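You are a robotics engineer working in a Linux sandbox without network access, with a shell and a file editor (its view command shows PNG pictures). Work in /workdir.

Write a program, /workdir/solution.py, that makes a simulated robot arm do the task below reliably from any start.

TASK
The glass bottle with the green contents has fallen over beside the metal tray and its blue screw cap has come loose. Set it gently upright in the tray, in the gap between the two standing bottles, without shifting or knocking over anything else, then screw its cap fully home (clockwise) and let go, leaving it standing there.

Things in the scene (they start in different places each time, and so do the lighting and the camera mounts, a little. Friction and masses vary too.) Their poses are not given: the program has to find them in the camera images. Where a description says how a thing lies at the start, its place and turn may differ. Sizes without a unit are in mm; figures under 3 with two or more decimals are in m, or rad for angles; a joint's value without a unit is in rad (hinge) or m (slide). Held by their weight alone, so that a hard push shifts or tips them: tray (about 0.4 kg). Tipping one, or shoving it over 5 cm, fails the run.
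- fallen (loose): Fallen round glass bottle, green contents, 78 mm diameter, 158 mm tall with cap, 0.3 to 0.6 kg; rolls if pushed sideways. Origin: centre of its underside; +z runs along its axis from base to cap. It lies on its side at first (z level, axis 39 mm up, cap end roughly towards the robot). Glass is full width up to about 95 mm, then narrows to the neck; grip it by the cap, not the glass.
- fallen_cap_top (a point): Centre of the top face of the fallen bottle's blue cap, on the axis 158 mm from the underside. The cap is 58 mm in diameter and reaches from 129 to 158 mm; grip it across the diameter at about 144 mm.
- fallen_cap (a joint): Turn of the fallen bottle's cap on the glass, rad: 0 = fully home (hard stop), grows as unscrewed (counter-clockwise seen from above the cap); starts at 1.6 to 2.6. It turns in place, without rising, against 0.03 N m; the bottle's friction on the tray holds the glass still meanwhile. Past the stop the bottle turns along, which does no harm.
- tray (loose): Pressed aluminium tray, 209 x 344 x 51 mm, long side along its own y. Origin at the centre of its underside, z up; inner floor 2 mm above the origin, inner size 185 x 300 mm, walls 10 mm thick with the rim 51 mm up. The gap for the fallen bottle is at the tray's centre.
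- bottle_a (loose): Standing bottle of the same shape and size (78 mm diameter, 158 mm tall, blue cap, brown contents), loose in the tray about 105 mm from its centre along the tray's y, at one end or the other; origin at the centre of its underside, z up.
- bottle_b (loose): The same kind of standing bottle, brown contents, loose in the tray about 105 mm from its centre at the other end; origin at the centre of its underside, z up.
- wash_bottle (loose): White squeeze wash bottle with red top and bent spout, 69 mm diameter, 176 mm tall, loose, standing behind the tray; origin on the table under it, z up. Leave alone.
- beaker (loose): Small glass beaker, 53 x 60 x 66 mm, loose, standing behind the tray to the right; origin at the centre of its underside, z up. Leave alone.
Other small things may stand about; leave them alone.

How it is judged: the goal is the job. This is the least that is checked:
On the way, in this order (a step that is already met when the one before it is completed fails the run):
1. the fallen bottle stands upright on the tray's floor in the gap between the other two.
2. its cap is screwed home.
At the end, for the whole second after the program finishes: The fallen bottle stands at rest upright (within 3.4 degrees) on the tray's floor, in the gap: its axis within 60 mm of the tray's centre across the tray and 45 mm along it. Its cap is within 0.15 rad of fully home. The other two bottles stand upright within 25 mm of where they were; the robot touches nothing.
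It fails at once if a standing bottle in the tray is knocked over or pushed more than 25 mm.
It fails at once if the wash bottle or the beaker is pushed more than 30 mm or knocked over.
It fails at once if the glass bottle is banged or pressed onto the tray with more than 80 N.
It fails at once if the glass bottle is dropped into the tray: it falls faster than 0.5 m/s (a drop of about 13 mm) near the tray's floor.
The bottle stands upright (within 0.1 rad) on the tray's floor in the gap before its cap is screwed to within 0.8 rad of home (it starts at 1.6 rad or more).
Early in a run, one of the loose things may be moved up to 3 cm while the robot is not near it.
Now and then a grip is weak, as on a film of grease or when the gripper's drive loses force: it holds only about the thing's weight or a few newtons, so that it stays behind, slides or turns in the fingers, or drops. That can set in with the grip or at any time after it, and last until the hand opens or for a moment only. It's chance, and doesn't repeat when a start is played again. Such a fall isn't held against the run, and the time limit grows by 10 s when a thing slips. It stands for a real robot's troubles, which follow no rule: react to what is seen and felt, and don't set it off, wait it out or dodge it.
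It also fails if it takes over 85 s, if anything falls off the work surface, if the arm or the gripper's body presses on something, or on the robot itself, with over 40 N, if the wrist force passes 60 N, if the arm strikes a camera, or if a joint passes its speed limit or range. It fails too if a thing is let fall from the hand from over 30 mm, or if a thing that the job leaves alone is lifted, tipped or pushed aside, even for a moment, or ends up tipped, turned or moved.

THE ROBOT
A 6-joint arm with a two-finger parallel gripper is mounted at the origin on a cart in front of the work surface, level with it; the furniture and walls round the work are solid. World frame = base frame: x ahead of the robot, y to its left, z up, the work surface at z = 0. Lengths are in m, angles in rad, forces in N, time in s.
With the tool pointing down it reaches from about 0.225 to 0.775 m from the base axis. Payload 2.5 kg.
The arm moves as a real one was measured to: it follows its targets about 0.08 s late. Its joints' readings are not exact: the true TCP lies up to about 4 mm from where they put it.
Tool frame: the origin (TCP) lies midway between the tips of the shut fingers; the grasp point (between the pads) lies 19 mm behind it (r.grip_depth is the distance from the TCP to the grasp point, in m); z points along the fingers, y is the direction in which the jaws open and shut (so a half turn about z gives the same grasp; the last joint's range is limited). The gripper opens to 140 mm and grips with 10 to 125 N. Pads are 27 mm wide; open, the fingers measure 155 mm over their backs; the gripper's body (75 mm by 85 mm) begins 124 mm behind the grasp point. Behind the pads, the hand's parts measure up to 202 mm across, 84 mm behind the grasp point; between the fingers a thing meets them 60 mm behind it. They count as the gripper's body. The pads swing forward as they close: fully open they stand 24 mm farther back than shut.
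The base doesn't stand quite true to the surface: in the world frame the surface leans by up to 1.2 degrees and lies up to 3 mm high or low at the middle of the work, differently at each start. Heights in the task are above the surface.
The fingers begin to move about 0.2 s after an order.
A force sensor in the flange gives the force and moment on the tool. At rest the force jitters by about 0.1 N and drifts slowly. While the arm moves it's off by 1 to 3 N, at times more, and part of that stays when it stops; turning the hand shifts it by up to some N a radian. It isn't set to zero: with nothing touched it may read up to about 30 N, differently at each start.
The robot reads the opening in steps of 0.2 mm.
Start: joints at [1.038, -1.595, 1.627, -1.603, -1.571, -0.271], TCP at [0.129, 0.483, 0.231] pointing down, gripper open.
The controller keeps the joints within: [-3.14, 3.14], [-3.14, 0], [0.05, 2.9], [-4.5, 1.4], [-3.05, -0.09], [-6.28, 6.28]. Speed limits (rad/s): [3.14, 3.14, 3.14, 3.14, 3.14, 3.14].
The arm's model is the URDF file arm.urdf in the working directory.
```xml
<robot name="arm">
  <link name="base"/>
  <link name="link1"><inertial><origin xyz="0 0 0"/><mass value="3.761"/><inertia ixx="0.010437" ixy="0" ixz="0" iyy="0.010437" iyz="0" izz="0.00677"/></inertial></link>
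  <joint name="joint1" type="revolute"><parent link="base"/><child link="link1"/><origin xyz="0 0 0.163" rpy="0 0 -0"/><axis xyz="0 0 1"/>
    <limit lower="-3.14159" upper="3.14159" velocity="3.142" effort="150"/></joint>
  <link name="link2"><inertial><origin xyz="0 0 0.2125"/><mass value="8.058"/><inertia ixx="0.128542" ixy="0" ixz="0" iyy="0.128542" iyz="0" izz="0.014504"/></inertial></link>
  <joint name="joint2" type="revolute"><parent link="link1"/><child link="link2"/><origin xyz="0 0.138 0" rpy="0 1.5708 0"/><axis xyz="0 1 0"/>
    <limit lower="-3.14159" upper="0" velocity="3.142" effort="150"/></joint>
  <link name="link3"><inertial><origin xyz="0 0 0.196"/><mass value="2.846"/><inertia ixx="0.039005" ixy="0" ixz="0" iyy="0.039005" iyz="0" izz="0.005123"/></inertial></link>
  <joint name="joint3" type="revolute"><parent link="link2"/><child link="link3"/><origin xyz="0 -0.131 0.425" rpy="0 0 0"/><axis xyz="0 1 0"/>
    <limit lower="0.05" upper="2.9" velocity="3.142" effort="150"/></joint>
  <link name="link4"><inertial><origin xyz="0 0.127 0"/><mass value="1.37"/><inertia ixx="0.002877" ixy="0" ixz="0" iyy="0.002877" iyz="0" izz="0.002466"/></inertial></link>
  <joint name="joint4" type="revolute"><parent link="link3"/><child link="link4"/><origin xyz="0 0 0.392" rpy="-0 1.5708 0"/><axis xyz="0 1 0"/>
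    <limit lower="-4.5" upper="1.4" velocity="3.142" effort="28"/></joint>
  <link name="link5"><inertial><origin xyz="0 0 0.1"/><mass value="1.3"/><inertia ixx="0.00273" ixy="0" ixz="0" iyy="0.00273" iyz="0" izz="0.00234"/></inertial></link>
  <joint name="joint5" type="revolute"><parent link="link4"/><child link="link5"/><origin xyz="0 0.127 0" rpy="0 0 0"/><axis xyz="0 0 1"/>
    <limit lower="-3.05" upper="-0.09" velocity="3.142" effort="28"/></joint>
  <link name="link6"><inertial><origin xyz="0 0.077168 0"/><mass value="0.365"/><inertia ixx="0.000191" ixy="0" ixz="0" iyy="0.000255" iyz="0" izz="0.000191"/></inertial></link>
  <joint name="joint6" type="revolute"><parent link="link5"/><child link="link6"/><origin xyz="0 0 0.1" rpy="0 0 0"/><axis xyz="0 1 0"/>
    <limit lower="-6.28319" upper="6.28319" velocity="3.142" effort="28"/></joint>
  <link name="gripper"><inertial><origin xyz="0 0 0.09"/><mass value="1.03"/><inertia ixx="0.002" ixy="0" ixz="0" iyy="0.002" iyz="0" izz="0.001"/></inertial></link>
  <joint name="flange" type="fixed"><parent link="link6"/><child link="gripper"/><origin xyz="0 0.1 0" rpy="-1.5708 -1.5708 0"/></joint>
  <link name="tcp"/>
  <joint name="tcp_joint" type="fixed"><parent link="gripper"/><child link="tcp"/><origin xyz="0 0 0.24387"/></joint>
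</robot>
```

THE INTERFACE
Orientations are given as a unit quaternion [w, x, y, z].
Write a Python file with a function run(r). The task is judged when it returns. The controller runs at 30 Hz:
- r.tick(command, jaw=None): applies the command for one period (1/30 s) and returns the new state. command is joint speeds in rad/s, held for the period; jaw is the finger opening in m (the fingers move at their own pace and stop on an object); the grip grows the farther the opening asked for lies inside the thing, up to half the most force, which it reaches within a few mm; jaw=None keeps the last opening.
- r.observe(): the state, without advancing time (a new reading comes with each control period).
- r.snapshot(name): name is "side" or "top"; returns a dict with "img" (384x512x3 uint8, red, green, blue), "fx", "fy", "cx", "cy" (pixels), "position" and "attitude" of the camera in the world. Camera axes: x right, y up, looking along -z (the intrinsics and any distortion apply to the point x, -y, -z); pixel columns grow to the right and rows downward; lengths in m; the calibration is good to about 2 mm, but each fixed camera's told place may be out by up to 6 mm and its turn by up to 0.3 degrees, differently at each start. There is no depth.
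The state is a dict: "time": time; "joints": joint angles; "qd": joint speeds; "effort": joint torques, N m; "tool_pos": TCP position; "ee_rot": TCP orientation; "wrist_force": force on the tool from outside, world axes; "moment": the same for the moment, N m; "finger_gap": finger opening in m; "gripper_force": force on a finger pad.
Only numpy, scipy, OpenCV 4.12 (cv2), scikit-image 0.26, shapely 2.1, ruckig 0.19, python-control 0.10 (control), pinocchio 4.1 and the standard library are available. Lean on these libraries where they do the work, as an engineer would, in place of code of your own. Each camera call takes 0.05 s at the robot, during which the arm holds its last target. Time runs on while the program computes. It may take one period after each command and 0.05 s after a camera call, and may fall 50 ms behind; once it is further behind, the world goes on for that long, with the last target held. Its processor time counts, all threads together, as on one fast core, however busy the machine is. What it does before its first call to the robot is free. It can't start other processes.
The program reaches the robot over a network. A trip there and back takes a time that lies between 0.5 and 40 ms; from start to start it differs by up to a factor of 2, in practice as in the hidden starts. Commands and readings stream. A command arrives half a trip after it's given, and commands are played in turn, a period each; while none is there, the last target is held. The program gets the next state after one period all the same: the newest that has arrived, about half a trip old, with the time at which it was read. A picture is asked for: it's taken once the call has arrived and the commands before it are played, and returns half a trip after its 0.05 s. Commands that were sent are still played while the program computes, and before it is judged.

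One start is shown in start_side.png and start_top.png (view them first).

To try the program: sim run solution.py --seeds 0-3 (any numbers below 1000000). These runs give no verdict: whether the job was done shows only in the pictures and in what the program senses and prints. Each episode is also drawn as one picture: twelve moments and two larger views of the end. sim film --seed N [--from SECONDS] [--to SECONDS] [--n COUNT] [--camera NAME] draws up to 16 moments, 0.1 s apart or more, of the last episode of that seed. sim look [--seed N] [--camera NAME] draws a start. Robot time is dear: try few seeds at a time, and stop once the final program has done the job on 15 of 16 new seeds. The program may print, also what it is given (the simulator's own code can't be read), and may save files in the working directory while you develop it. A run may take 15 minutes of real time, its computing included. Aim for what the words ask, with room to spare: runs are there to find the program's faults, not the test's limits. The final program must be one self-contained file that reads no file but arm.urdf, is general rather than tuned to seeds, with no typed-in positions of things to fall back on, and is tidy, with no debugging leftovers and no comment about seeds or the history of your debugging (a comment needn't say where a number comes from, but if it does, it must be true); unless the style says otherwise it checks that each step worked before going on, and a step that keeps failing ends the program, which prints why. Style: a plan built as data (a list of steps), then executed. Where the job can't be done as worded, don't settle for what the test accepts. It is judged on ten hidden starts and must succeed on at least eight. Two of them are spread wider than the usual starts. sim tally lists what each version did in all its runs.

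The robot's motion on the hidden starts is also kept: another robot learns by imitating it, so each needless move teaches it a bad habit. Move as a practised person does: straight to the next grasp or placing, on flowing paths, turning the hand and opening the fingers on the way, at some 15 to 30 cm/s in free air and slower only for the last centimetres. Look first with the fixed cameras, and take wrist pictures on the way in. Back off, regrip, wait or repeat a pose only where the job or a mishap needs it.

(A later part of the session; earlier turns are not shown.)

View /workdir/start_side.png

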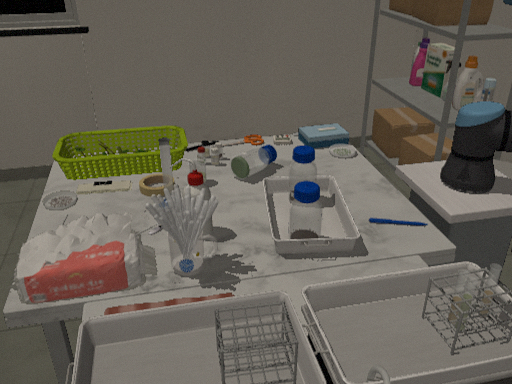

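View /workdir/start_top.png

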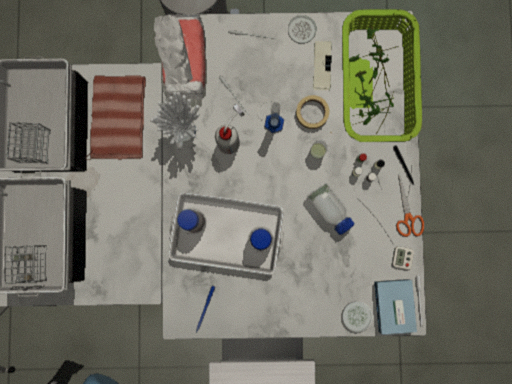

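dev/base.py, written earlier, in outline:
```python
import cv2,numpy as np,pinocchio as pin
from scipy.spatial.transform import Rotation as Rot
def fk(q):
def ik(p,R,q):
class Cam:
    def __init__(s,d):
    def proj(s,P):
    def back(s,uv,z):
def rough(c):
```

```bash
cd /workdir; cat > dev/exp1_body.py <<'E'
import pickle,time
def run(r):
    log=[];pics=[];S={'q':r.observe()['joints'].copy(),'jaw':.14,'tag':''}
    def tick(q):
        s=r.tick((q-S['q'])*30,jaw=S['jaw']);S['q']=q.copy();log.append(dict(s,qc=q.copy(),jaw=S['jaw'],tag=S['tag']));return s
    def wait(n):
        for i in range(n):s=tick(S['q'])
        return s
    def snap(tag):
        wait(6);d={n:r.snapshot(n) for n in('top','side')};d['s']=r.observe();d['tag']=tag;pics.append(d);return d
    def move(p,R,T,tag,stop=None):
        S['tag']=tag;A=fk(S['q']);p0=A.translation-.0188*A.rotation[:,2];w=pin.log3(R@A.rotation.T);n=int(T*30)
        for i in range(1,n+1):
            u=i/n;u=u**3*(10-15*u+6*u*u);Rr=pin.exp3(w*u)@A.rotation
            s=tick(ik(p0+(p-p0)*u+.0188*Rr[:,2],Rr,S['q']))
            if stop and stop(s):break
    d=snap('start');up,l,g=rough(Cam(d['top']));h=np.arctan2(*(g-l)[1::-1]);m=np.mean(up,0)
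    el=np.radians(50);R=tool(h,el,-1)
    S['jaw']=.1
    move(np.array([.38,.1,.3]),tool(.3,1.3,-1),1.6,'a')
    move(l-R[:,2]*.08+[0,0,.12],R,1.6,'b')
    move(l-R[:,2]*.08,R,.8,'c');snap('hover')
    move(l-R[:,2]*.01,R,.8,'d');snap('at')
    S['jaw']=.04;S['tag']='close';wait(25);snap('closed')
    move(l+[0,0,.08],R,1,'lift');snap('lifted')
    R1=R@Rot.from_rotvec([0,0,np.pi/2*.999]).as_matrix();R2=R@Rot.from_rotvec([0,0,np.pi]).as_matrix()
    move(l+[0,0,.16],R1,1.2,'roll');move(l+[0,0,.2],R1@Rot.from_rotvec([0,0,np.pi/2]).as_matrix(),1.2,'roll2');snap('rolled')
    R3=tool(.5,np.pi/2-el,1)
    move(l+[0,0,.3],tool(h,np.pi/2-el,1),1,'up')
    move(np.r_[m[:2],.34],R3,1.6,'over');snap('over')
    move(np.r_[m[:2],.175],R3,1.2,'down');snap('above')
    f0=wait(2)['wrist_force'][2]
    S['tag']='touch';A=fk(S['q']);p=A.translation.copy()
    for i in range(150):
        p[2]-=.012/30;s=tick(ik(p,R3,S['q']))
        if s['wrist_force'][2]-f0>5:break
    snap('touched');S['jaw']=.08;S['tag']='open';wait(20);snap('opened')
    p=p-.0188*R3[:,2]
    R4=tool(.5,np.pi/2,1)
    move(p,R4,1.2,'pitch');snap('vertical')
    S['jaw']=.05;S['tag']='close2';wait(20);snap('closed2')
    S['tag']='screw';q=S['q'].copy()
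    for i in range(130):
        q[5]+=min(i+1,10,130-i)/10/30*.85;s=tick(q)
    snap('screwed');S['jaw']=.09;S['tag']='open2';wait(20)
    move(p+[0,0,.08],fk(S['q']).rotation,.8,'away');snap('end')
    pickle.dump((log,pics),open('data/exp1.pkl','wb'))
E
cat dev/base.py dev/exp1_body.py > dev/exp1.py; sim run dev/exp1.py --seeds 11
```

```text
seed 11: ran (31.76 s)
  peaks (forces smoothed over 0.04 s; joint_speed as a share of its limit): {'wrist_N': 10.31, 'joint_speed': 0.76}
seed 11 drawn, picture: /workdir/pics/film_21_11.png
1 run
```

View /workdir/pics/film_21_11.png

```bash
cd /workdir; cat > dev/v1.py <<'E'
import sys;sys.path.insert(0,'dev')
from base import *
import pickle
log,pics=pickle.load(open('data/exp1.pkl','rb'))
for n in('top','side'):
    T=[]
    for d in pics[1:]:
        c=Cam(d[n]);u,v=c.proj(d['s']['tool_pos']);a=cv2.getRectSubPix(d[n]['img'],(120,120),(u,v+(0 if n=='top' else 0)))[...,::-1]
        a=cv2.resize(np.clip(a*1.4,0,255).astype(np.uint8),None,fx=4,fy=4,interpolation=cv2.INTER_CUBIC);cv2.circle(a,(240,240),2,(0,0,255),-1);cv2.putText(a,d['tag'],(5,20),0,.7,(0,255,255),2);T.append(a)
    T=T[:12];cv2.imwrite(f'/tmp/{n}.png',np.vstack([np.hstack(T[i*4:i*4+4]) for i in range(3)]))
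np.set_printoptions(precision=3,suppress=True,linewidth=200)
for d in pics: s=d['s'];print(d['tag'],s['tool_pos'],s['wrist_force'],s['moment'],s['finger_gap'],s['gripper_force'])
for s in log[::4]: print(round(s['time'],2),s['tag'],s['wrist_force'],s['moment'],round(s['finger_gap'],4),round(s['gripper_force'],1),np.abs(s['qc']-s['joints']).max().round(4),s['joints'][5].round(2),s['effort'][5].round(3))
try:
    import matplotlib;print('mpl')
except Exception as e:print(e)
E
python dev/v1.py
```

View /tmp/top.png

View /tmp/side.png

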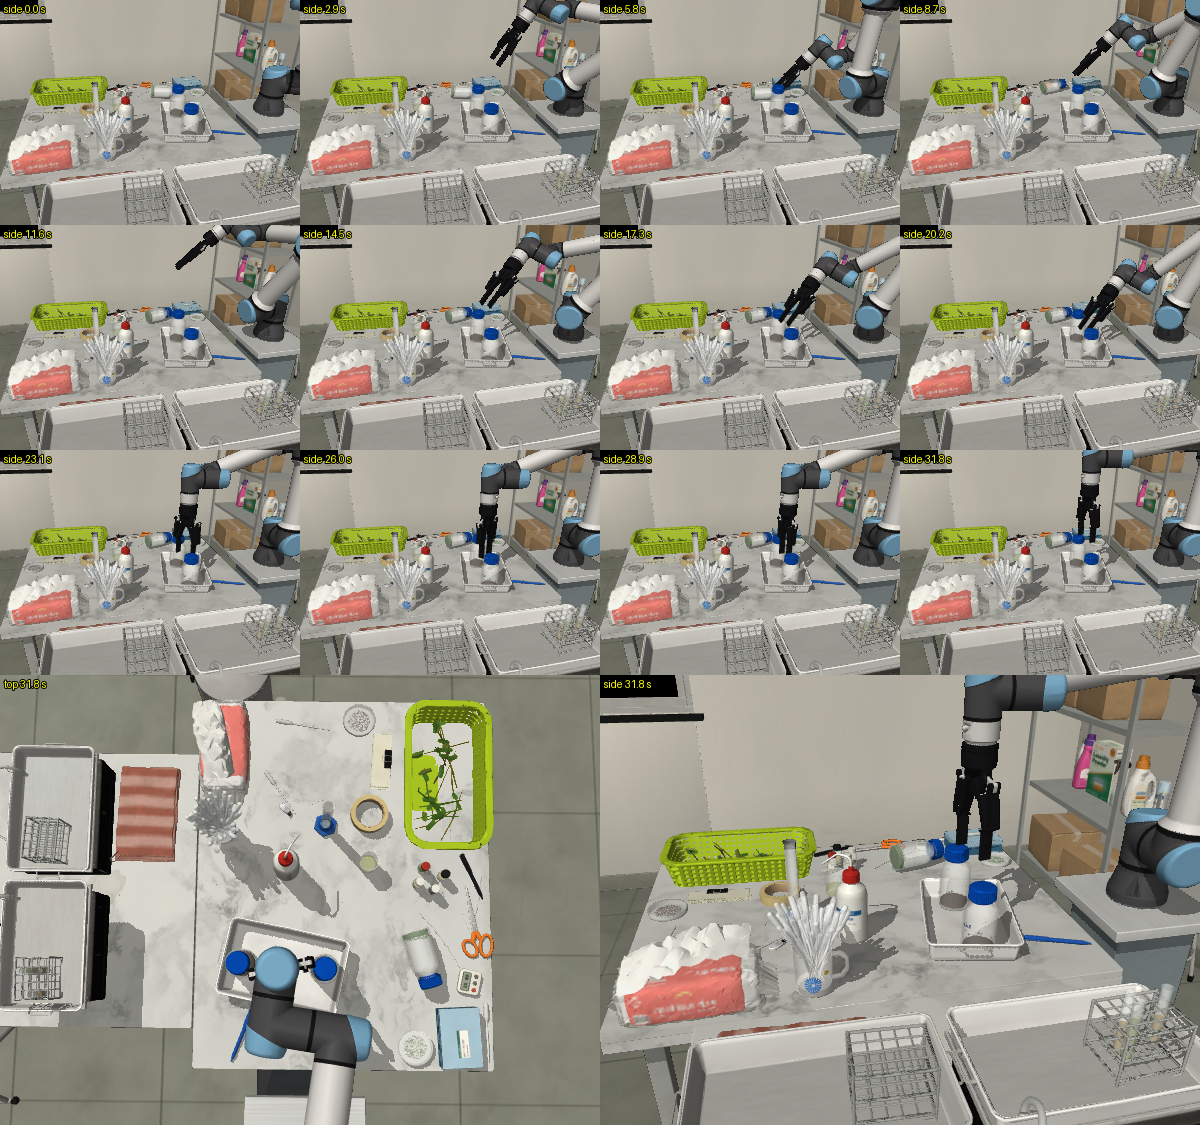

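```text
start [0.129 0.483 0.231] [-4.2    2.751 -3.155] [-0.04  -0.012  0.046] 0.139932 0.0
hover [ 0.385 -0.249  0.086] [-7.492  5.515 -4.892] [0.286 1.149 0.042] 0.099996 0.0
at [ 0.428 -0.261  0.032] [-7.871  4.914 -4.824] [0.275 1.151 0.032] 0.099996 0.0
closed [ 0.428 -0.261  0.033] [-11.841   6.059  -0.048] [ 0.115  0.899 -0.006] 0.055068 59.86868977546692
lifted [ 0.434 -0.263  0.105] [-7.311  5.209 -5.974] [0.29  1.153 0.021] 0.039936 0.0
rolled [ 0.434 -0.263  0.225] [-4.708  4.682 -3.562] [ 0.367  1.182 -0.059] 0.039936 0.0
over [0.497 0.069 0.328] [-5.554  3.213 -3.097] [-0.656  1.313 -0.084] 0.039936 0.0
above [0.497 0.069 0.163] [-5.438  3.744 -2.776] [-0.669  1.319 -0.077] 0.039936 0.0
touched [0.497 0.069 0.103] [-5.511  3.663 -2.983] [-0.663  1.304 -0.083] 0.039936 0.0
opened [0.497 0.069 0.103] [-6.266  4.946 -2.59 ] [-0.482  1.286  0.156] 0.080028 0.2750696148723364
vertical [0.484 0.062 0.096] [-2.182  4.949 -2.867] [ 0.007 -0.033 -0.053] 0.080028 0.0
closed2 [0.484 0.062 0.096] [-2.495  5.142 -3.024] [ 0.019 -0.03  -0.052] 0.050076 0.0
screwed [0.484 0.062 0.096] [-6.114  4.06  -2.917] [-0.021  0.014  0.073] 0.050076 0.0
end [0.484 0.062 0.176] [-5.637  3.52  -3.478] [-0.05   0.009  0.063] 0.090012 0.0
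0.03  [-4.161  2.667 -3.436] [-0.052 -0.019  0.048] 0.1399 0.0 0.0 -0.27 0.033
0.17  [-4.144  2.676 -3.272] [-0.03  -0.039  0.04 ] 0.1399 0.0 0.0 -0.27 0.02
0.4 a [-4.17   2.777 -3.044] [-0.017 -0.009  0.068] 0.1399 0.0 0.0019 -0.27 -0.001
0.53 a [-5.435  4.076 -3.912] [0.113 0.047 0.052] 0.1342 0.0 0.0142 -0.27 0.066
0.67 a [-5.038  4.643 -4.43 ] [0.112 0.1   0.06 ] 0.1017 0.0 0.0332 -0.26 0.004
0.8 a [-4.917  3.7   -3.501] [0.085 0.132 0.068] 0.1 0.0 0.0559 -0.26 -0.162
0.93 a [-5.321  2.729 -3.869] [0.006 0.166 0.073] 0.1 0.0 0.084 -0.26 -0.238
1.07 a [-5.698  4.032 -4.007] [-0.116  0.202  0.075] 0.1 0.0 0.1108 -0.28 -0.258
1.2 a [-4.811  2.965 -3.478] [-0.219  0.216  0.066] 0.1 0.0 0.1254 -0.33 -0.107
1.33 a [-6.209  2.506 -3.933] [-0.31   0.256  0.043] 0.1 0.0 0.1169 -0.39 0.266
1.47 a [-5.101  1.114 -4.718] [-0.349  0.306  0.033] 0.1 0.0 0.0881 -0.44 0.318
1.6 a [-7.172  2.503 -3.334] [-0.376  0.334  0.024] 0.1 0.0 0.0532 -0.48 0.292
1.73 a [-5.702  2.905 -3.446] [-0.335  0.381  0.012] 0.1 0.0 0.0235 -0.49 0.131
1.87 a [-6.559  3.47  -3.857] [-0.285  0.42   0.028] 0.1 0.0 0.0044 -0.49 0.064
2.0 b [-6.519  3.718 -3.737] [-0.156  0.464  0.083] 0.1 0.0 0.0023 -0.49 -0.017
2.13 b [-6.138  4.541 -2.997] [-0.069  0.431  0.079] 0.1 0.0 0.018 -0.5 -0.204
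2.27 b [-6.569  5.177 -3.384] [-0.041  0.476  0.093] 0.1 0.0 0.045 -0.52 -0.324
2.4 b [-6.101  3.911 -3.371] [-0.039  0.548  0.104] 0.1 0.0 0.0774 -0.57 -0.32
2.53 b [-7.617  4.502 -2.139] [-0.016  0.64   0.099] 0.1 0.0 0.1078 -0.65 -0.203
2.67 b [-7.401  4.398 -3.332] [-0.018  0.78   0.076] 0.1 0.0 0.1233 -0.76 0.102
2.8 b [-4.951  2.532 -3.731] [-0.001  0.909  0.014] 0.1 0.0 0.1135 -0.87 0.424
2.93 b [-7.64   3.688 -2.989] [0.033 1.023 0.01 ] 0.1 0.0 0.0844 -0.95 0.6
3.07 b [-7.684  4.492 -4.022] [ 0.078  1.098 -0.031] 0.1 0.0 0.0528 -0.99 0.349
3.2 b [-8.103  3.991 -5.349] [ 0.139  1.144 -0.035] 0.1 0.0 0.037 -1.0 0.165
3.33 b [-6.908  4.843 -5.998] [ 0.18   1.186 -0.043] 0.1 0.0 0.0201 -0.99 0.018
3.47 b [-7.243  5.183 -4.633] [0.245 1.169 0.002] 0.1 0.0 0.0046 -0.99 -0.007
3.6 c [-7.649  5.36  -4.439] [0.284 1.104 0.035] 0.1 0.0 0.0052 -0.99 -0.038
3.73 c [-7.693  5.881 -3.163] [0.254 1.02  0.033] 0.1 0.0 0.0321 -0.99 -0.027
3.87 c [-7.622  5.668 -4.558] [0.271 1.049 0.043] 0.1 0.0 0.064 -0.99 -0.022
4.0 c [-6.762  5.575 -4.619] [0.295 1.15  0.054] 0.1 0.0 0.0789 -0.99 0.04
4.13 c [-8.192  4.529 -7.585] [0.319 1.259 0.04 ] 0.1 0.0 0.0595 -0.99 0.051
4.27 c [-7.678  5.519 -6.463] [0.314 1.255 0.041] 0.1 0.0 0.0169 -0.99 0.008
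4.4 c [-7.443  5.086 -4.757] [0.291 1.158 0.044] 0.1 0.0 0.001 -0.99 -0.02
4.63 d [-7.343  5.107 -4.687] [0.292 1.14  0.036] 0.1 0.0 0.0004 -0.99 0.031
4.77 d [-8.419  5.834 -4.446] [0.283 1.136 0.042] 0.1 0.0 0.0259 -0.99 0.298
4.9 d [-8.968  5.93  -4.475] [0.28  1.142 0.028] 0.1 0.0 0.0705 -0.96 0.268
5.03 d [-7.76   4.682 -4.398] [0.298 1.148 0.038] 0.1 0.0 0.0895 -0.91 -0.018
5.17 d [-14.122   9.433   3.903] [1.262 1.068 0.852] 0.1 5.1 0.0698 -0.86 -0.325
5.3 d [-7.656  5.252 -5.503] [0.289 1.142 0.038] 0.1 0.0 0.0304 -0.83 -0.307
5.43 d [-7.842  5.02  -4.823] [0.288 1.139 0.037] 0.1 0.0 0.0033 -0.81 -0.187
5.57 d [-8.013  5.281 -4.966] [0.296 1.142 0.036] 0.1 0.0 0.0002 -0.81 -0.048
5.81 close [-8.037  5.127 -4.84 ] [0.298 1.144 0.034] 0.1 0.0 0.0 -0.81 -0.016
5.94 close [-6.094  8.223 -5.757] [0.84  1.018 0.521] 0.0941 0.4 0.0001 -0.81 0.024
6.08 close [-9.706  3.868 -3.399] [-0.154  1.216 -0.344] 0.0612 7.0 0.0002 -0.81 0.048
6.21 close [-11.756   6.033   0.313] [0.11  0.908 0.   ] 0.0551 59.9 0.0007 -0.81 0.043
6.34 close [-11.391   5.905  -0.029] [0.118 0.889 0.009] 0.0551 59.9 0.0006 -0.81 0.055
6.47 close [-11.831   5.868   0.15 ] [0.105 0.891 0.007] 0.0551 59.9 0.0007 -0.81 0.047
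6.61 close [-11.579   6.1     0.107] [ 0.111  0.895 -0.014] 0.0551 59.9 0.0006 -0.81 0.027
6.74 close [-11.784   5.997   0.309] [ 0.1    0.901 -0.023] 0.0551 59.9 0.0006 -0.81 -0.001
6.97 lift [-8.149  5.097 -2.868] [-0.003  0.785 -0.067] 0.0549 59.7 0.0063 -0.81 0.081
7.11 lift [-7.05   4.714 -8.002] [ 0.235  1.305 -0.048] 0.0549 59.3 0.0242 -0.81 0.024
7.24 lift [-6.248  5.501 -8.562] [0.341 1.499 0.035] 0.0548 58.4 0.0413 -0.81 -0.022
7.38 lift [ -9.42    3.43  -10.246] [0.429 1.873 0.156] 0.0505 60.2 0.0467 -0.8 0.007
7.51 lift [-8.203  5.811 -5.542] [0.291 1.094 0.02 ] 0.0399 0.0 0.04 -0.8 -0.01
7.64 lift [-7.579  5.476 -4.882] [0.265 1.096 0.059] 0.0399 0.0 0.0244 -0.8 -0.023
7.78 lift [-7.558  4.816 -4.711] [0.291 1.105 0.038] 0.0399 0.0 0.0079 -0.79 -0.015
7.91 lift [-7.592  5.05  -5.8  ] [0.294 1.134 0.033] 0.0399 0.0 0.0006 -0.79 0.019
8.04 lift [-7.428  5.53  -5.676] [0.298 1.153 0.034] 0.0399 0.0 0.0 -0.79 0.019
8.28 roll [-7.276  4.771 -5.764] [0.297 1.162 0.054] 0.0399 0.0 0.0144 -0.79 0.569
8.41 roll [-7.644  5.186 -5.829] [0.313 1.179 0.035] 0.0399 0.0 0.0647 -0.74 1.207
8.54 roll [-7.498  4.681 -6.816] [0.291 1.18  0.037] 0.0399 0.0 0.1249 -0.59 1.002
8.68 roll [-7.438  5.717 -5.688] [0.299 1.154 0.013] 0.0399 0.0 0.1695 -0.34 0.401
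8.81 roll [-7.601  5.653 -4.4  ] [ 0.325  1.139 -0.034] 0.0399 0.0 0.1833 -0.03 -0.323
8.94 roll [-7.389  5.939 -4.617] [ 0.331  1.125 -0.066] 0.0399 0.0 0.1621 0.29 -0.959
9.07 roll [-6.582  6.376 -4.558] [ 0.37   1.115 -0.075] 0.0399 0.0 0.1123 0.54 -1.387
9.21 roll [-5.24   5.555 -3.787] [ 0.363  1.106 -0.098] 0.0399 0.0 0.0516 0.71 -1.347
9.34 roll [-6.053  7.415 -4.498] [ 0.362  1.124 -0.083] 0.0399 0.0 0.008 0.77 -0.62
9.47 roll2 [-6.098  6.896 -5.029] [ 0.36   1.155 -0.067] 0.0399 0.0 0.0148 0.78 0.529
9.61 roll2 [-5.955  7.007 -4.751] [ 0.368  1.174 -0.087] 0.0399 0.0 0.0648 0.83 1.103
9.74 roll2 [-6.228  7.215 -5.123] [ 0.371  1.158 -0.092] 0.0399 0.0 0.125 0.98 0.997
9.88 roll2 [-5.418  6.522 -3.703] [ 0.376  1.162 -0.111] 0.0399 0.0 0.1696 1.23 0.5
10.01 roll2 [-4.634  6.648 -3.595] [ 0.367  1.177 -0.095] 0.0399 0.0 0.1835 1.54 -0.299
10.14 roll2 [-4.208  6.173 -2.955] [ 0.366  1.138 -0.088] 0.0399 0.0 0.1622 1.86 -0.982
10.28 roll2 [-4.006  4.523 -2.974] [ 0.367  1.145 -0.079] 0.0399 0.0 0.1125 2.11 -1.395
10.41 roll2 [-4.962  4.879 -3.331] [ 0.382  1.159 -0.079] 0.0399 0.0 0.0516 2.28 -1.447
10.54 roll2 [-4.474  4.56  -3.83 ] [ 0.371  1.169 -0.06 ] 0.0399 0.0 0.0081 2.34 -0.706
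10.68 roll2 [-4.675  4.831 -3.186] [ 0.384  1.179 -0.054] 0.0399 0.0 0.0004 2.35 -0.088
10.91 up [-4.708  4.623 -3.65 ] [ 0.364  1.168 -0.051] 0.0399 0.0 0.0005 2.35 0.033
11.04 up [-4.603  4.717 -3.103] [ 0.377  1.203 -0.05 ] 0.0399 0.0 0.0069 2.35 -0.054
11.18 up [-5.243  5.393 -3.997] [ 0.4    1.239 -0.066] 0.0399 0.0 0.0171 2.34 -0.03
11.31 up [-4.711  4.722 -3.976] [ 0.389  1.278 -0.06 ] 0.0399 0.0 0.0251 2.33 0.028
11.44 up [-6.434  4.893 -4.208] [ 0.423  1.301 -0.064] 0.0399 0.0 0.0267 2.31 -0.017
11.57 up [-5.371  4.946 -3.745] [ 0.415  1.321 -0.046] 0.0399 0.0 0.021 2.3 0.049
11.71 up [-4.99   4.906 -3.299] [ 0.414  1.343 -0.047] 0.0399 0.0 0.0104 2.29 0.034
11.84 up [-5.396  4.6   -3.039] [ 0.421  1.386 -0.054] 0.0399 0.0 0.0017 2.29 0.026
11.97 over [-5.554  4.641 -3.335] [ 0.407  1.4   -0.081] 0.0399 0.0 0.0034 2.29 -0.094
12.11 over [-5.555  4.128 -2.643] [ 0.373  1.438 -0.127] 0.0399 0.0 0.0158 2.28 -0.256
12.24 over [-5.738  3.912 -3.442] [ 0.324  1.458 -0.158] 0.0399 0.0 0.0317 2.25 -0.23
12.38 over [-6.396  3.642 -3.069] [ 0.224  1.48  -0.133] 0.0399 0.0 0.0426 2.19 -0.049
12.51 over [-6.769  2.503 -3.211] [ 0.099  1.496 -0.134] 0.0399 0.0 0.0406 2.13 0.2
12.64 over [-6.447  2.958 -3.021] [-0.041  1.49  -0.092] 0.0399 0.0 0.0516 2.07 0.353
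12.78 over [-6.258  3.936 -4.071] [-0.161  1.475 -0.043] 0.0399 0.0 0.0631 2.04 0.333
12.91 over [-7.061  3.694 -2.745] [-0.321  1.435 -0.048] 0.0399 0.0 0.0631 2.04 0.158
13.04 over [-5.298  3.257 -2.897] [-0.43   1.366 -0.019] 0.0399 0.0 0.0511 2.05 0.008
13.18 over [-5.359  3.762 -2.5  ] [-0.515  1.324 -0.024] 0.0399 0.0 0.0322 2.06 -0.031
13.31 over [-4.701  3.963 -3.098] [-0.562  1.278 -0.037] 0.0399 0.0 0.0134 2.07 -0.071
13.44 over [-5.309  3.528 -3.39 ] [-0.624  1.297 -0.056] 0.0399 0.0 0.0016 2.08 -0.127
13.57 over [-5.515  3.366 -3.374] [-0.661  1.297 -0.084] 0.0399 0.0 0.0001 2.08 0.015
13.82 down [-5.874  3.18  -3.184] [-0.624  1.299 -0.089] 0.0399 0.0 0.0006 2.08 0.009
13.95 down [-5.343  3.745 -2.601] [-0.635  1.268 -0.069] 0.0399 0.0 0.0099 2.08 -0.01
14.08 down [-6.033  4.224 -1.616] [-0.601  1.217 -0.089] 0.0399 0.0 0.0261 2.08 -0.035
14.22 down [-5.984  3.627 -2.324] [-0.625  1.244 -0.079] 0.0399 0.0 0.0433 2.08 -0.024
14.35 down [-6.231  4.476 -3.331] [-0.633  1.278 -0.076] 0.0399 0.0 0.0564 2.08 -0.019
14.48 down [-5.754  3.181 -2.788] [-0.676  1.327 -0.089] 0.0399 0.0 0.0612 2.08 -0.024
14.62 down [-4.98   4.279 -3.41 ] [-0.7    1.372 -0.086] 0.0399 0.0 0.0537 2.08 0.007
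14.75 down [-5.646  4.64  -4.051] [-0.705  1.411 -0.089] 0.0399 0.0 0.0341 2.08 0.002
14.88 down [-5.751  4.862 -3.229] [-0.7    1.385 -0.082] 0.0399 0.0 0.0111 2.08 0.028
15.02 down [-5.563  3.551 -2.718] [-0.675  1.337 -0.074] 0.0399 0.0 0.0008 2.08 0.037
15.15 down [-5.843  3.794 -2.649] [-0.668  1.312 -0.088] 0.0399 0.0 0.0001 2.08 0.052
15.38 touch [-5.866  3.893 -2.631] [-0.63   1.286 -0.09 ] 0.0399 0.0 0.0027 2.08 -0.046
15.52 touch [-6.051  3.867 -2.767] [-0.663  1.325 -0.087] 0.0399 0.0 0.0038 2.08 0.002
15.65 touch [-5.137  4.023 -2.463] [-0.655  1.31  -0.079] 0.0399 0.0 0.0038 2.08 0.028
15.78 touch [-5.387  3.148 -2.528] [-0.651  1.323 -0.073] 0.0399 0.0 0.0039 2.08 -0.003
15.92 touch [-5.711  3.375 -2.759] [-0.658  1.319 -0.083] 0.0399 0.0 0.0039 2.08 0.006
16.05 touch [-5.663  4.124 -2.549] [-0.651  1.295 -0.078] 0.0399 0.0 0.0039 2.08 0.044
16.18 touch [-5.081  3.908 -2.644] [-0.654  1.303 -0.078] 0.0399 0.0 0.004 2.08 0.054
16.32 touch [-5.427  3.983 -2.663] [-0.658  1.305 -0.091] 0.0399 0.0 0.004 2.08 0.019
16.45 touch [-5.528  3.899 -3.02 ] [-0.662  1.32  -0.083] 0.0399 0.0 0.004 2.08 0.007
16.58 touch [-5.399  3.623 -2.944] [-0.667  1.31  -0.085] 0.0399 0.0 0.004 2.08 0.006
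16.72 touch [-6.05   3.824 -2.447] [-0.659  1.312 -0.092] 0.0399 0.0 0.0041 2.08 0.001
16.85 touch [-5.707  3.954 -2.533] [-0.652  1.322 -0.079] 0.0399 0.0 0.0041 2.08 -0.002
16.98 touch [-5.683  3.603 -2.928] [-0.638  1.304 -0.086] 0.0399 0.0 0.0041 2.08 -0.049
17.12 touch [-5.638  3.45  -2.715] [-0.654  1.316 -0.091] 0.0399 0.0 0.0042 2.08 -0.013
17.25 touch [-5.611  3.384 -3.019] [-0.652  1.313 -0.089] 0.0399 0.0 0.0042 2.08 0.005
17.38 touch [-5.867  3.634 -3.084] [-0.648  1.33  -0.077] 0.0399 0.0 0.0042 2.08 -0.032
17.52 touch [-5.222  3.673 -3.03 ] [-0.665  1.314 -0.085] 0.0399 0.0 0.0042 2.08 -0.028
17.65 touch [-4.928  3.834 -2.937] [-0.643  1.321 -0.068] 0.0399 0.0 0.0043 2.08 0.018
17.78 touch [-5.302  3.887 -2.442] [-0.654  1.305 -0.085] 0.0399 0.0 0.0043 2.08 -0.02
17.92 touch [-5.726  3.787 -2.277] [-0.667  1.317 -0.073] 0.0399 0.0 0.0043 2.08 0.022
18.05 touch [-5.514  3.53  -2.691] [-0.641  1.308 -0.082] 0.0399 0.0 0.0044 2.08 -0.001
18.18 touch [-5.3    3.251 -2.674] [-0.661  1.308 -0.077] 0.0399 0.0 0.0044 2.08 -0.071
18.32 touch [-5.615  3.456 -2.773] [-0.656  1.313 -0.07 ] 0.0399 0.0 0.0044 2.08 -0.06
18.45 touch [-6.022  3.545 -3.311] [-0.669  1.319 -0.105] 0.0399 0.0 0.0045 2.08 0.032
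18.58 touch [-5.838  3.805 -2.583] [-0.661  1.307 -0.08 ] 0.0399 0.0 0.0045 2.08 -0.017
18.72 touch [-5.321  3.995 -2.686] [-0.671  1.315 -0.082] 0.0399 0.0 0.0045 2.08 -0.036
18.85 touch [-5.619  3.865 -2.544] [-0.662  1.324 -0.092] 0.0399 0.0 0.0046 2.08 0.006
18.98 touch [-5.712  3.71  -2.413] [-0.648  1.317 -0.096] 0.0399 0.0 0.0046 2.08 0.016
19.12 touch [-5.797  3.873 -2.63 ] [-0.647  1.302 -0.076] 0.0399 0.0 0.0046 2.08 0.031
19.25 touch [-5.437  3.69  -2.705] [-0.659  1.305 -0.088] 0.0399 0.0 0.0047 2.08 -0.031
19.38 touch [-5.659  3.982 -3.041] [-0.659  1.321 -0.079] 0.0399 0.0 0.0047 2.08 0.024
19.52 touch [-5.587  3.784 -2.438] [-0.656  1.322 -0.091] 0.0399 0.0 0.0047 2.08 0.111
19.65 touch [-5.059  3.507 -2.655] [-0.669  1.304 -0.078] 0.0399 0.0 0.0048 2.08 -0.068
19.78 touch [-5.441  3.28  -2.629] [-0.644  1.325 -0.074] 0.0399 0.0 0.0048 2.08 0.019
19.92 touch [-5.411  3.391 -2.509] [-0.672  1.312 -0.076] 0.0399 0.0 0.0048 2.08 0.014
20.05 touch [-5.486  3.462 -2.597] [-0.658  1.301 -0.081] 0.0399 0.0 0.0049 2.08 -0.017
20.18 touch [-5.654  3.682 -2.429] [-0.676  1.331 -0.091] 0.0399 0.0 0.0049 2.08 0.041
20.32 touch [-5.505  3.699 -2.811] [-0.645  1.318 -0.091] 0.0399 0.0 0.005 2.08 0.027
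20.45 touch [-5.574  3.412 -3.004] [-0.648  1.312 -0.074] 0.0399 0.0 0.0003 2.08 -0.031
20.68 open [-5.619  3.852 -2.742] [-0.667  1.324 -0.089] 0.0399 0.0 0.0 2.08 0.005
20.82 open [-5.731  3.646 -2.916] [-0.66   1.308 -0.068] 0.0399 0.0 0.0 2.08 0.081
20.95 open [-6.07   5.026 -2.312] [-0.488  1.252  0.085] 0.0707 0.1 0.0002 2.08 0.057
21.08 open [-6.213  4.551 -2.363] [-0.479  1.274  0.156] 0.08 0.3 0.0002 2.08 0.052
21.22 open [-5.923  4.701 -2.698] [-0.462  1.295  0.138] 0.08 0.3 0.0002 2.08 0.08
21.35 open [-6.077  5.06  -2.293] [-0.458  1.291  0.138] 0.08 0.3 0.0002 2.08 0.076
21.48 open [-6.21   4.615 -2.284] [-0.472  1.279  0.146] 0.08 0.3 0.0002 2.08 0.001
21.72 pitch [-6.26   4.401 -3.186] [-0.516  1.386  0.11 ] 0.08 0.3 0.0096 2.08 0.267
21.85 pitch [-6.803  3.705 -3.418] [-0.574  1.494  0.065] 0.08 0.2 0.0422 2.1 0.29
21.98 pitch [-6.88   4.507 -3.491] [-0.551  1.431  0.028] 0.08 0.1 0.0788 2.14 0.184
22.12 pitch [-6.381  3.964 -1.717] [-0.448  1.099 -0.018] 0.08 0.0 0.0988 2.21 0.021
22.25 pitch [-3.699  3.963 -2.619] [-0.366  0.727 -0.072] 0.08 0.0 0.0937 2.3 -0.12
22.38 pitch [-3.195  5.202 -2.354] [-0.194  0.368 -0.075] 0.08 0.0 0.0863 2.37 -0.34
22.52 pitch [-2.192  5.294 -2.843] [-0.05   0.083 -0.062] 0.08 0.0 0.0623 2.44 -0.34
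22.65 pitch [-1.646  5.171 -2.93 ] [ 0.036 -0.064 -0.056] 0.08 0.0 0.0292 2.47 -0.392
22.78 pitch [-1.983  5.564 -2.78 ] [ 0.017 -0.08  -0.056] 0.08 0.0 0.0046 2.49 -0.128
22.92 pitch [-2.165  5.183 -2.72 ] [ 0.011 -0.052 -0.054] 0.08 0.0 0.0002 2.49 0.025
23.16 close2 [-2.264  4.95  -2.906] [ 0.005 -0.036 -0.037] 0.08 0.0 0.0 2.49 0.016
23.29 close2 [-2.438  5.006 -2.901] [ 0.007 -0.049 -0.058] 0.08 0.0 0.0 2.49 0.017
23.43 close2 [-2.512  5.224 -3.036] [ 0.03  -0.036 -0.06 ] 0.051 0.0 0.0 2.49 -0.035
23.56 close2 [-2.222  5.234 -2.968] [ 0.    -0.016 -0.04 ] 0.0501 0.0 0.0 2.49 0.011
23.69 close2 [-2.352  5.35  -2.986] [ 0.011 -0.026 -0.057] 0.0501 0.0 0.0 2.49 -0.048
23.82 close2 [-2.447  5.211 -3.022] [ 0.022 -0.015 -0.049] 0.0501 0.0 0.0 2.49 0.027
23.96 close2 [-2.309  5.168 -2.787] [ 0.008 -0.037 -0.065] 0.0501 0.0 0.0 2.49 0.013
24.19 screw [-2.434  5.683 -2.925] [ 0.003 -0.047 -0.053] 0.0501 0.0 0.0191 2.5 0.543
24.32 screw [-2.907  5.632 -2.87 ] [-0.006 -0.047 -0.059] 0.0501 0.0 0.0445 2.55 0.479
24.46 screw [-2.602  5.996 -2.539] [-0.004 -0.03  -0.053] 0.0501 0.0 0.0628 2.64 0.036
24.59 screw [-2.242  5.297 -2.455] [ 0.021 -0.048 -0.04 ] 0.0501 0.0 0.0643 2.75 -0.067
24.73 screw [-3.404  4.479 -2.966] [-0.017 -0.054 -0.067] 0.0501 0.0 0.0644 2.87 -0.133
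24.86 screw [-2.921  4.318 -3.299] [-0.013 -0.044 -0.062] 0.0501 0.0 0.0644 2.98 -0.161
24.99 screw [-2.599  4.123 -3.393] [-0.026 -0.03  -0.051] 0.0501 0.0 0.0644 3.09 -0.111
25.12 screw [-2.468  3.848 -3.159] [ 0.005 -0.041 -0.029] 0.0501 0.0 0.0644 3.21 -0.112
25.26 screw [-2.109  3.578 -2.754] [-0.007 -0.049 -0.044] 0.0501 0.0 0.0644 3.32 -0.124
25.39 screw [-2.976  3.106 -2.869] [-0.009 -0.062 -0.045] 0.0501 0.0 0.0644 3.43 -0.045
25.52 screw [-3.19   3.014 -2.431] [-0.009 -0.052 -0.02 ] 0.0501 0.0 0.0644 3.55 -0.158
25.66 screw [-2.418  3.623 -2.905] [-0.016 -0.038 -0.031] 0.0501 0.0 0.0644 3.66 -0.065
25.79 screw [-2.493  3.678 -2.268] [-0.019 -0.034 -0.017] 0.0501 0.0 0.0644 3.77 -0.16
25.93 screw [-2.669  3.204 -3.211] [-0.025 -0.05  -0.008] 0.0501 0.0 0.0644 3.89 -0.158
26.06 screw [-3.39   3.204 -3.171] [-0.026 -0.039 -0.007] 0.0501 0.0 0.0644 4.0 -0.154
26.19 screw [-2.949  2.925 -3.246] [-0.037 -0.043  0.002] 0.0501 0.0 0.0644 4.11 -0.127
26.32 screw [-3.132  2.711 -2.398] [-0.037 -0.05   0.02 ] 0.0501 0.0 0.0644 4.23 -0.162
26.46 screw [-3.603  2.772 -2.055] [-0.015 -0.029  0.02 ] 0.0501 0.0 0.0644 4.34 -0.125
26.59 screw [-3.83   2.495 -2.704] [-0.036 -0.022  0.029] 0.0501 0.0 0.0644 4.45 -0.111
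26.73 screw [-3.751  2.919 -3.223] [-0.049 -0.016  0.038] 0.0501 0.0 0.0644 4.57 -0.175
26.86 screw [-4.237  2.629 -2.993] [-0.049 -0.035  0.026] 0.0501 0.0 0.0644 4.68 -0.18
26.99 screw [-4.082  3.016 -3.037] [-0.035 -0.003  0.049] 0.0501 0.0 0.0644 4.79 -0.057
27.12 screw [-4.275  1.953 -2.719] [-0.02  -0.004  0.037] 0.0501 0.0 0.0644 4.91 -0.114
27.26 screw [-4.353  2.573 -3.211] [-0.036 -0.012  0.051] 0.0501 0.0 0.0644 5.02 -0.204
27.39 screw [-5.171  2.859 -3.803] [-0.04  -0.009  0.051] 0.0501 0.0 0.0644 5.13 -0.165
27.52 screw [-5.521  3.078 -3.588] [-0.04  -0.028  0.064] 0.0501 0.0 0.0644 5.25 -0.088
27.66 screw [-5.326  2.59  -3.509] [-0.03  -0.007  0.065] 0.0501 0.0 0.0644 5.36 -0.128
27.79 screw [-5.808  3.241 -2.74 ] [-0.055 -0.024  0.052] 0.0501 0.0 0.0644 5.47 -0.118
27.93 screw [-5.347  3.07  -2.855] [-0.035  0.011  0.066] 0.0501 0.0 0.0644 5.59 -0.115
28.06 screw [-5.929  3.619 -2.523] [-0.022  0.     0.061] 0.0501 0.0 0.0644 5.7 -0.077
28.19 screw [-6.184  3.62  -2.876] [-0.038 -0.001  0.075] 0.0501 0.0 0.0513 5.81 -0.614
28.32 screw [-6.047  3.895 -2.978] [-0.025  0.012  0.062] 0.0501 0.0 0.0262 5.88 -0.621
28.46 screw [-6.067  4.197 -3.165] [-0.021  0.015  0.067] 0.0501 0.0 0.0033 5.92 -0.323
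28.59 screw [-6.616  4.029 -2.821] [-0.027  0.011  0.066] 0.0501 0.0 0.0002 5.92 -0.072
28.82 open2 [-6.263  4.238 -2.921] [-0.028 -0.007  0.068] 0.0501 0.0 0.0 5.92 -0.014
28.96 open2 [-6.55   3.954 -2.935] [-0.036  0.023  0.064] 0.0641 0.0 0.0 5.92 -0.004
29.09 open2 [-6.087  4.027 -2.797] [-0.023 -0.012  0.072] 0.0899 0.0 0.0 5.92 0.03
29.23 open2 [-6.003  4.094 -3.053] [-0.029  0.005  0.06 ] 0.09 0.0 0.0 5.92 -0.015
29.36 open2 [-6.123  3.881 -2.959] [-0.027  0.005  0.086] 0.09 0.0 0.0 5.92 0.006
29.49 away [-6.217  3.884 -3.384] [-0.041 -0.004  0.074] 0.09 0.0 0.006 5.92 -0.012
29.62 away [-5.155  3.864 -4.9  ] [-0.019  0.     0.058] 0.09 0.0 0.0234 5.92 -0.004
29.76 away [-6.042  4.099 -4.182] [-0.05  -0.009  0.082] 0.09 0.0 0.0358 5.92 -0.038
29.89 away [-5.915  4.001 -3.097] [-0.025  0.006  0.084] 0.09 0.0 0.0337 5.92 -0.015
30.02 away [-6.211  3.924 -2.728] [-0.034  0.014  0.078] 0.09 0.0 0.0188 5.92 -0.01
30.16 away [-5.761  3.651 -3.203] [-0.044  0.014  0.052] 0.09 0.0 0.0033 5.92 0.009
30.29 away [-5.846  3.649 -3.813] [-0.035  0.022  0.07 ] 0.09 0.0 0.0002 5.92 -0.004
mpl
```

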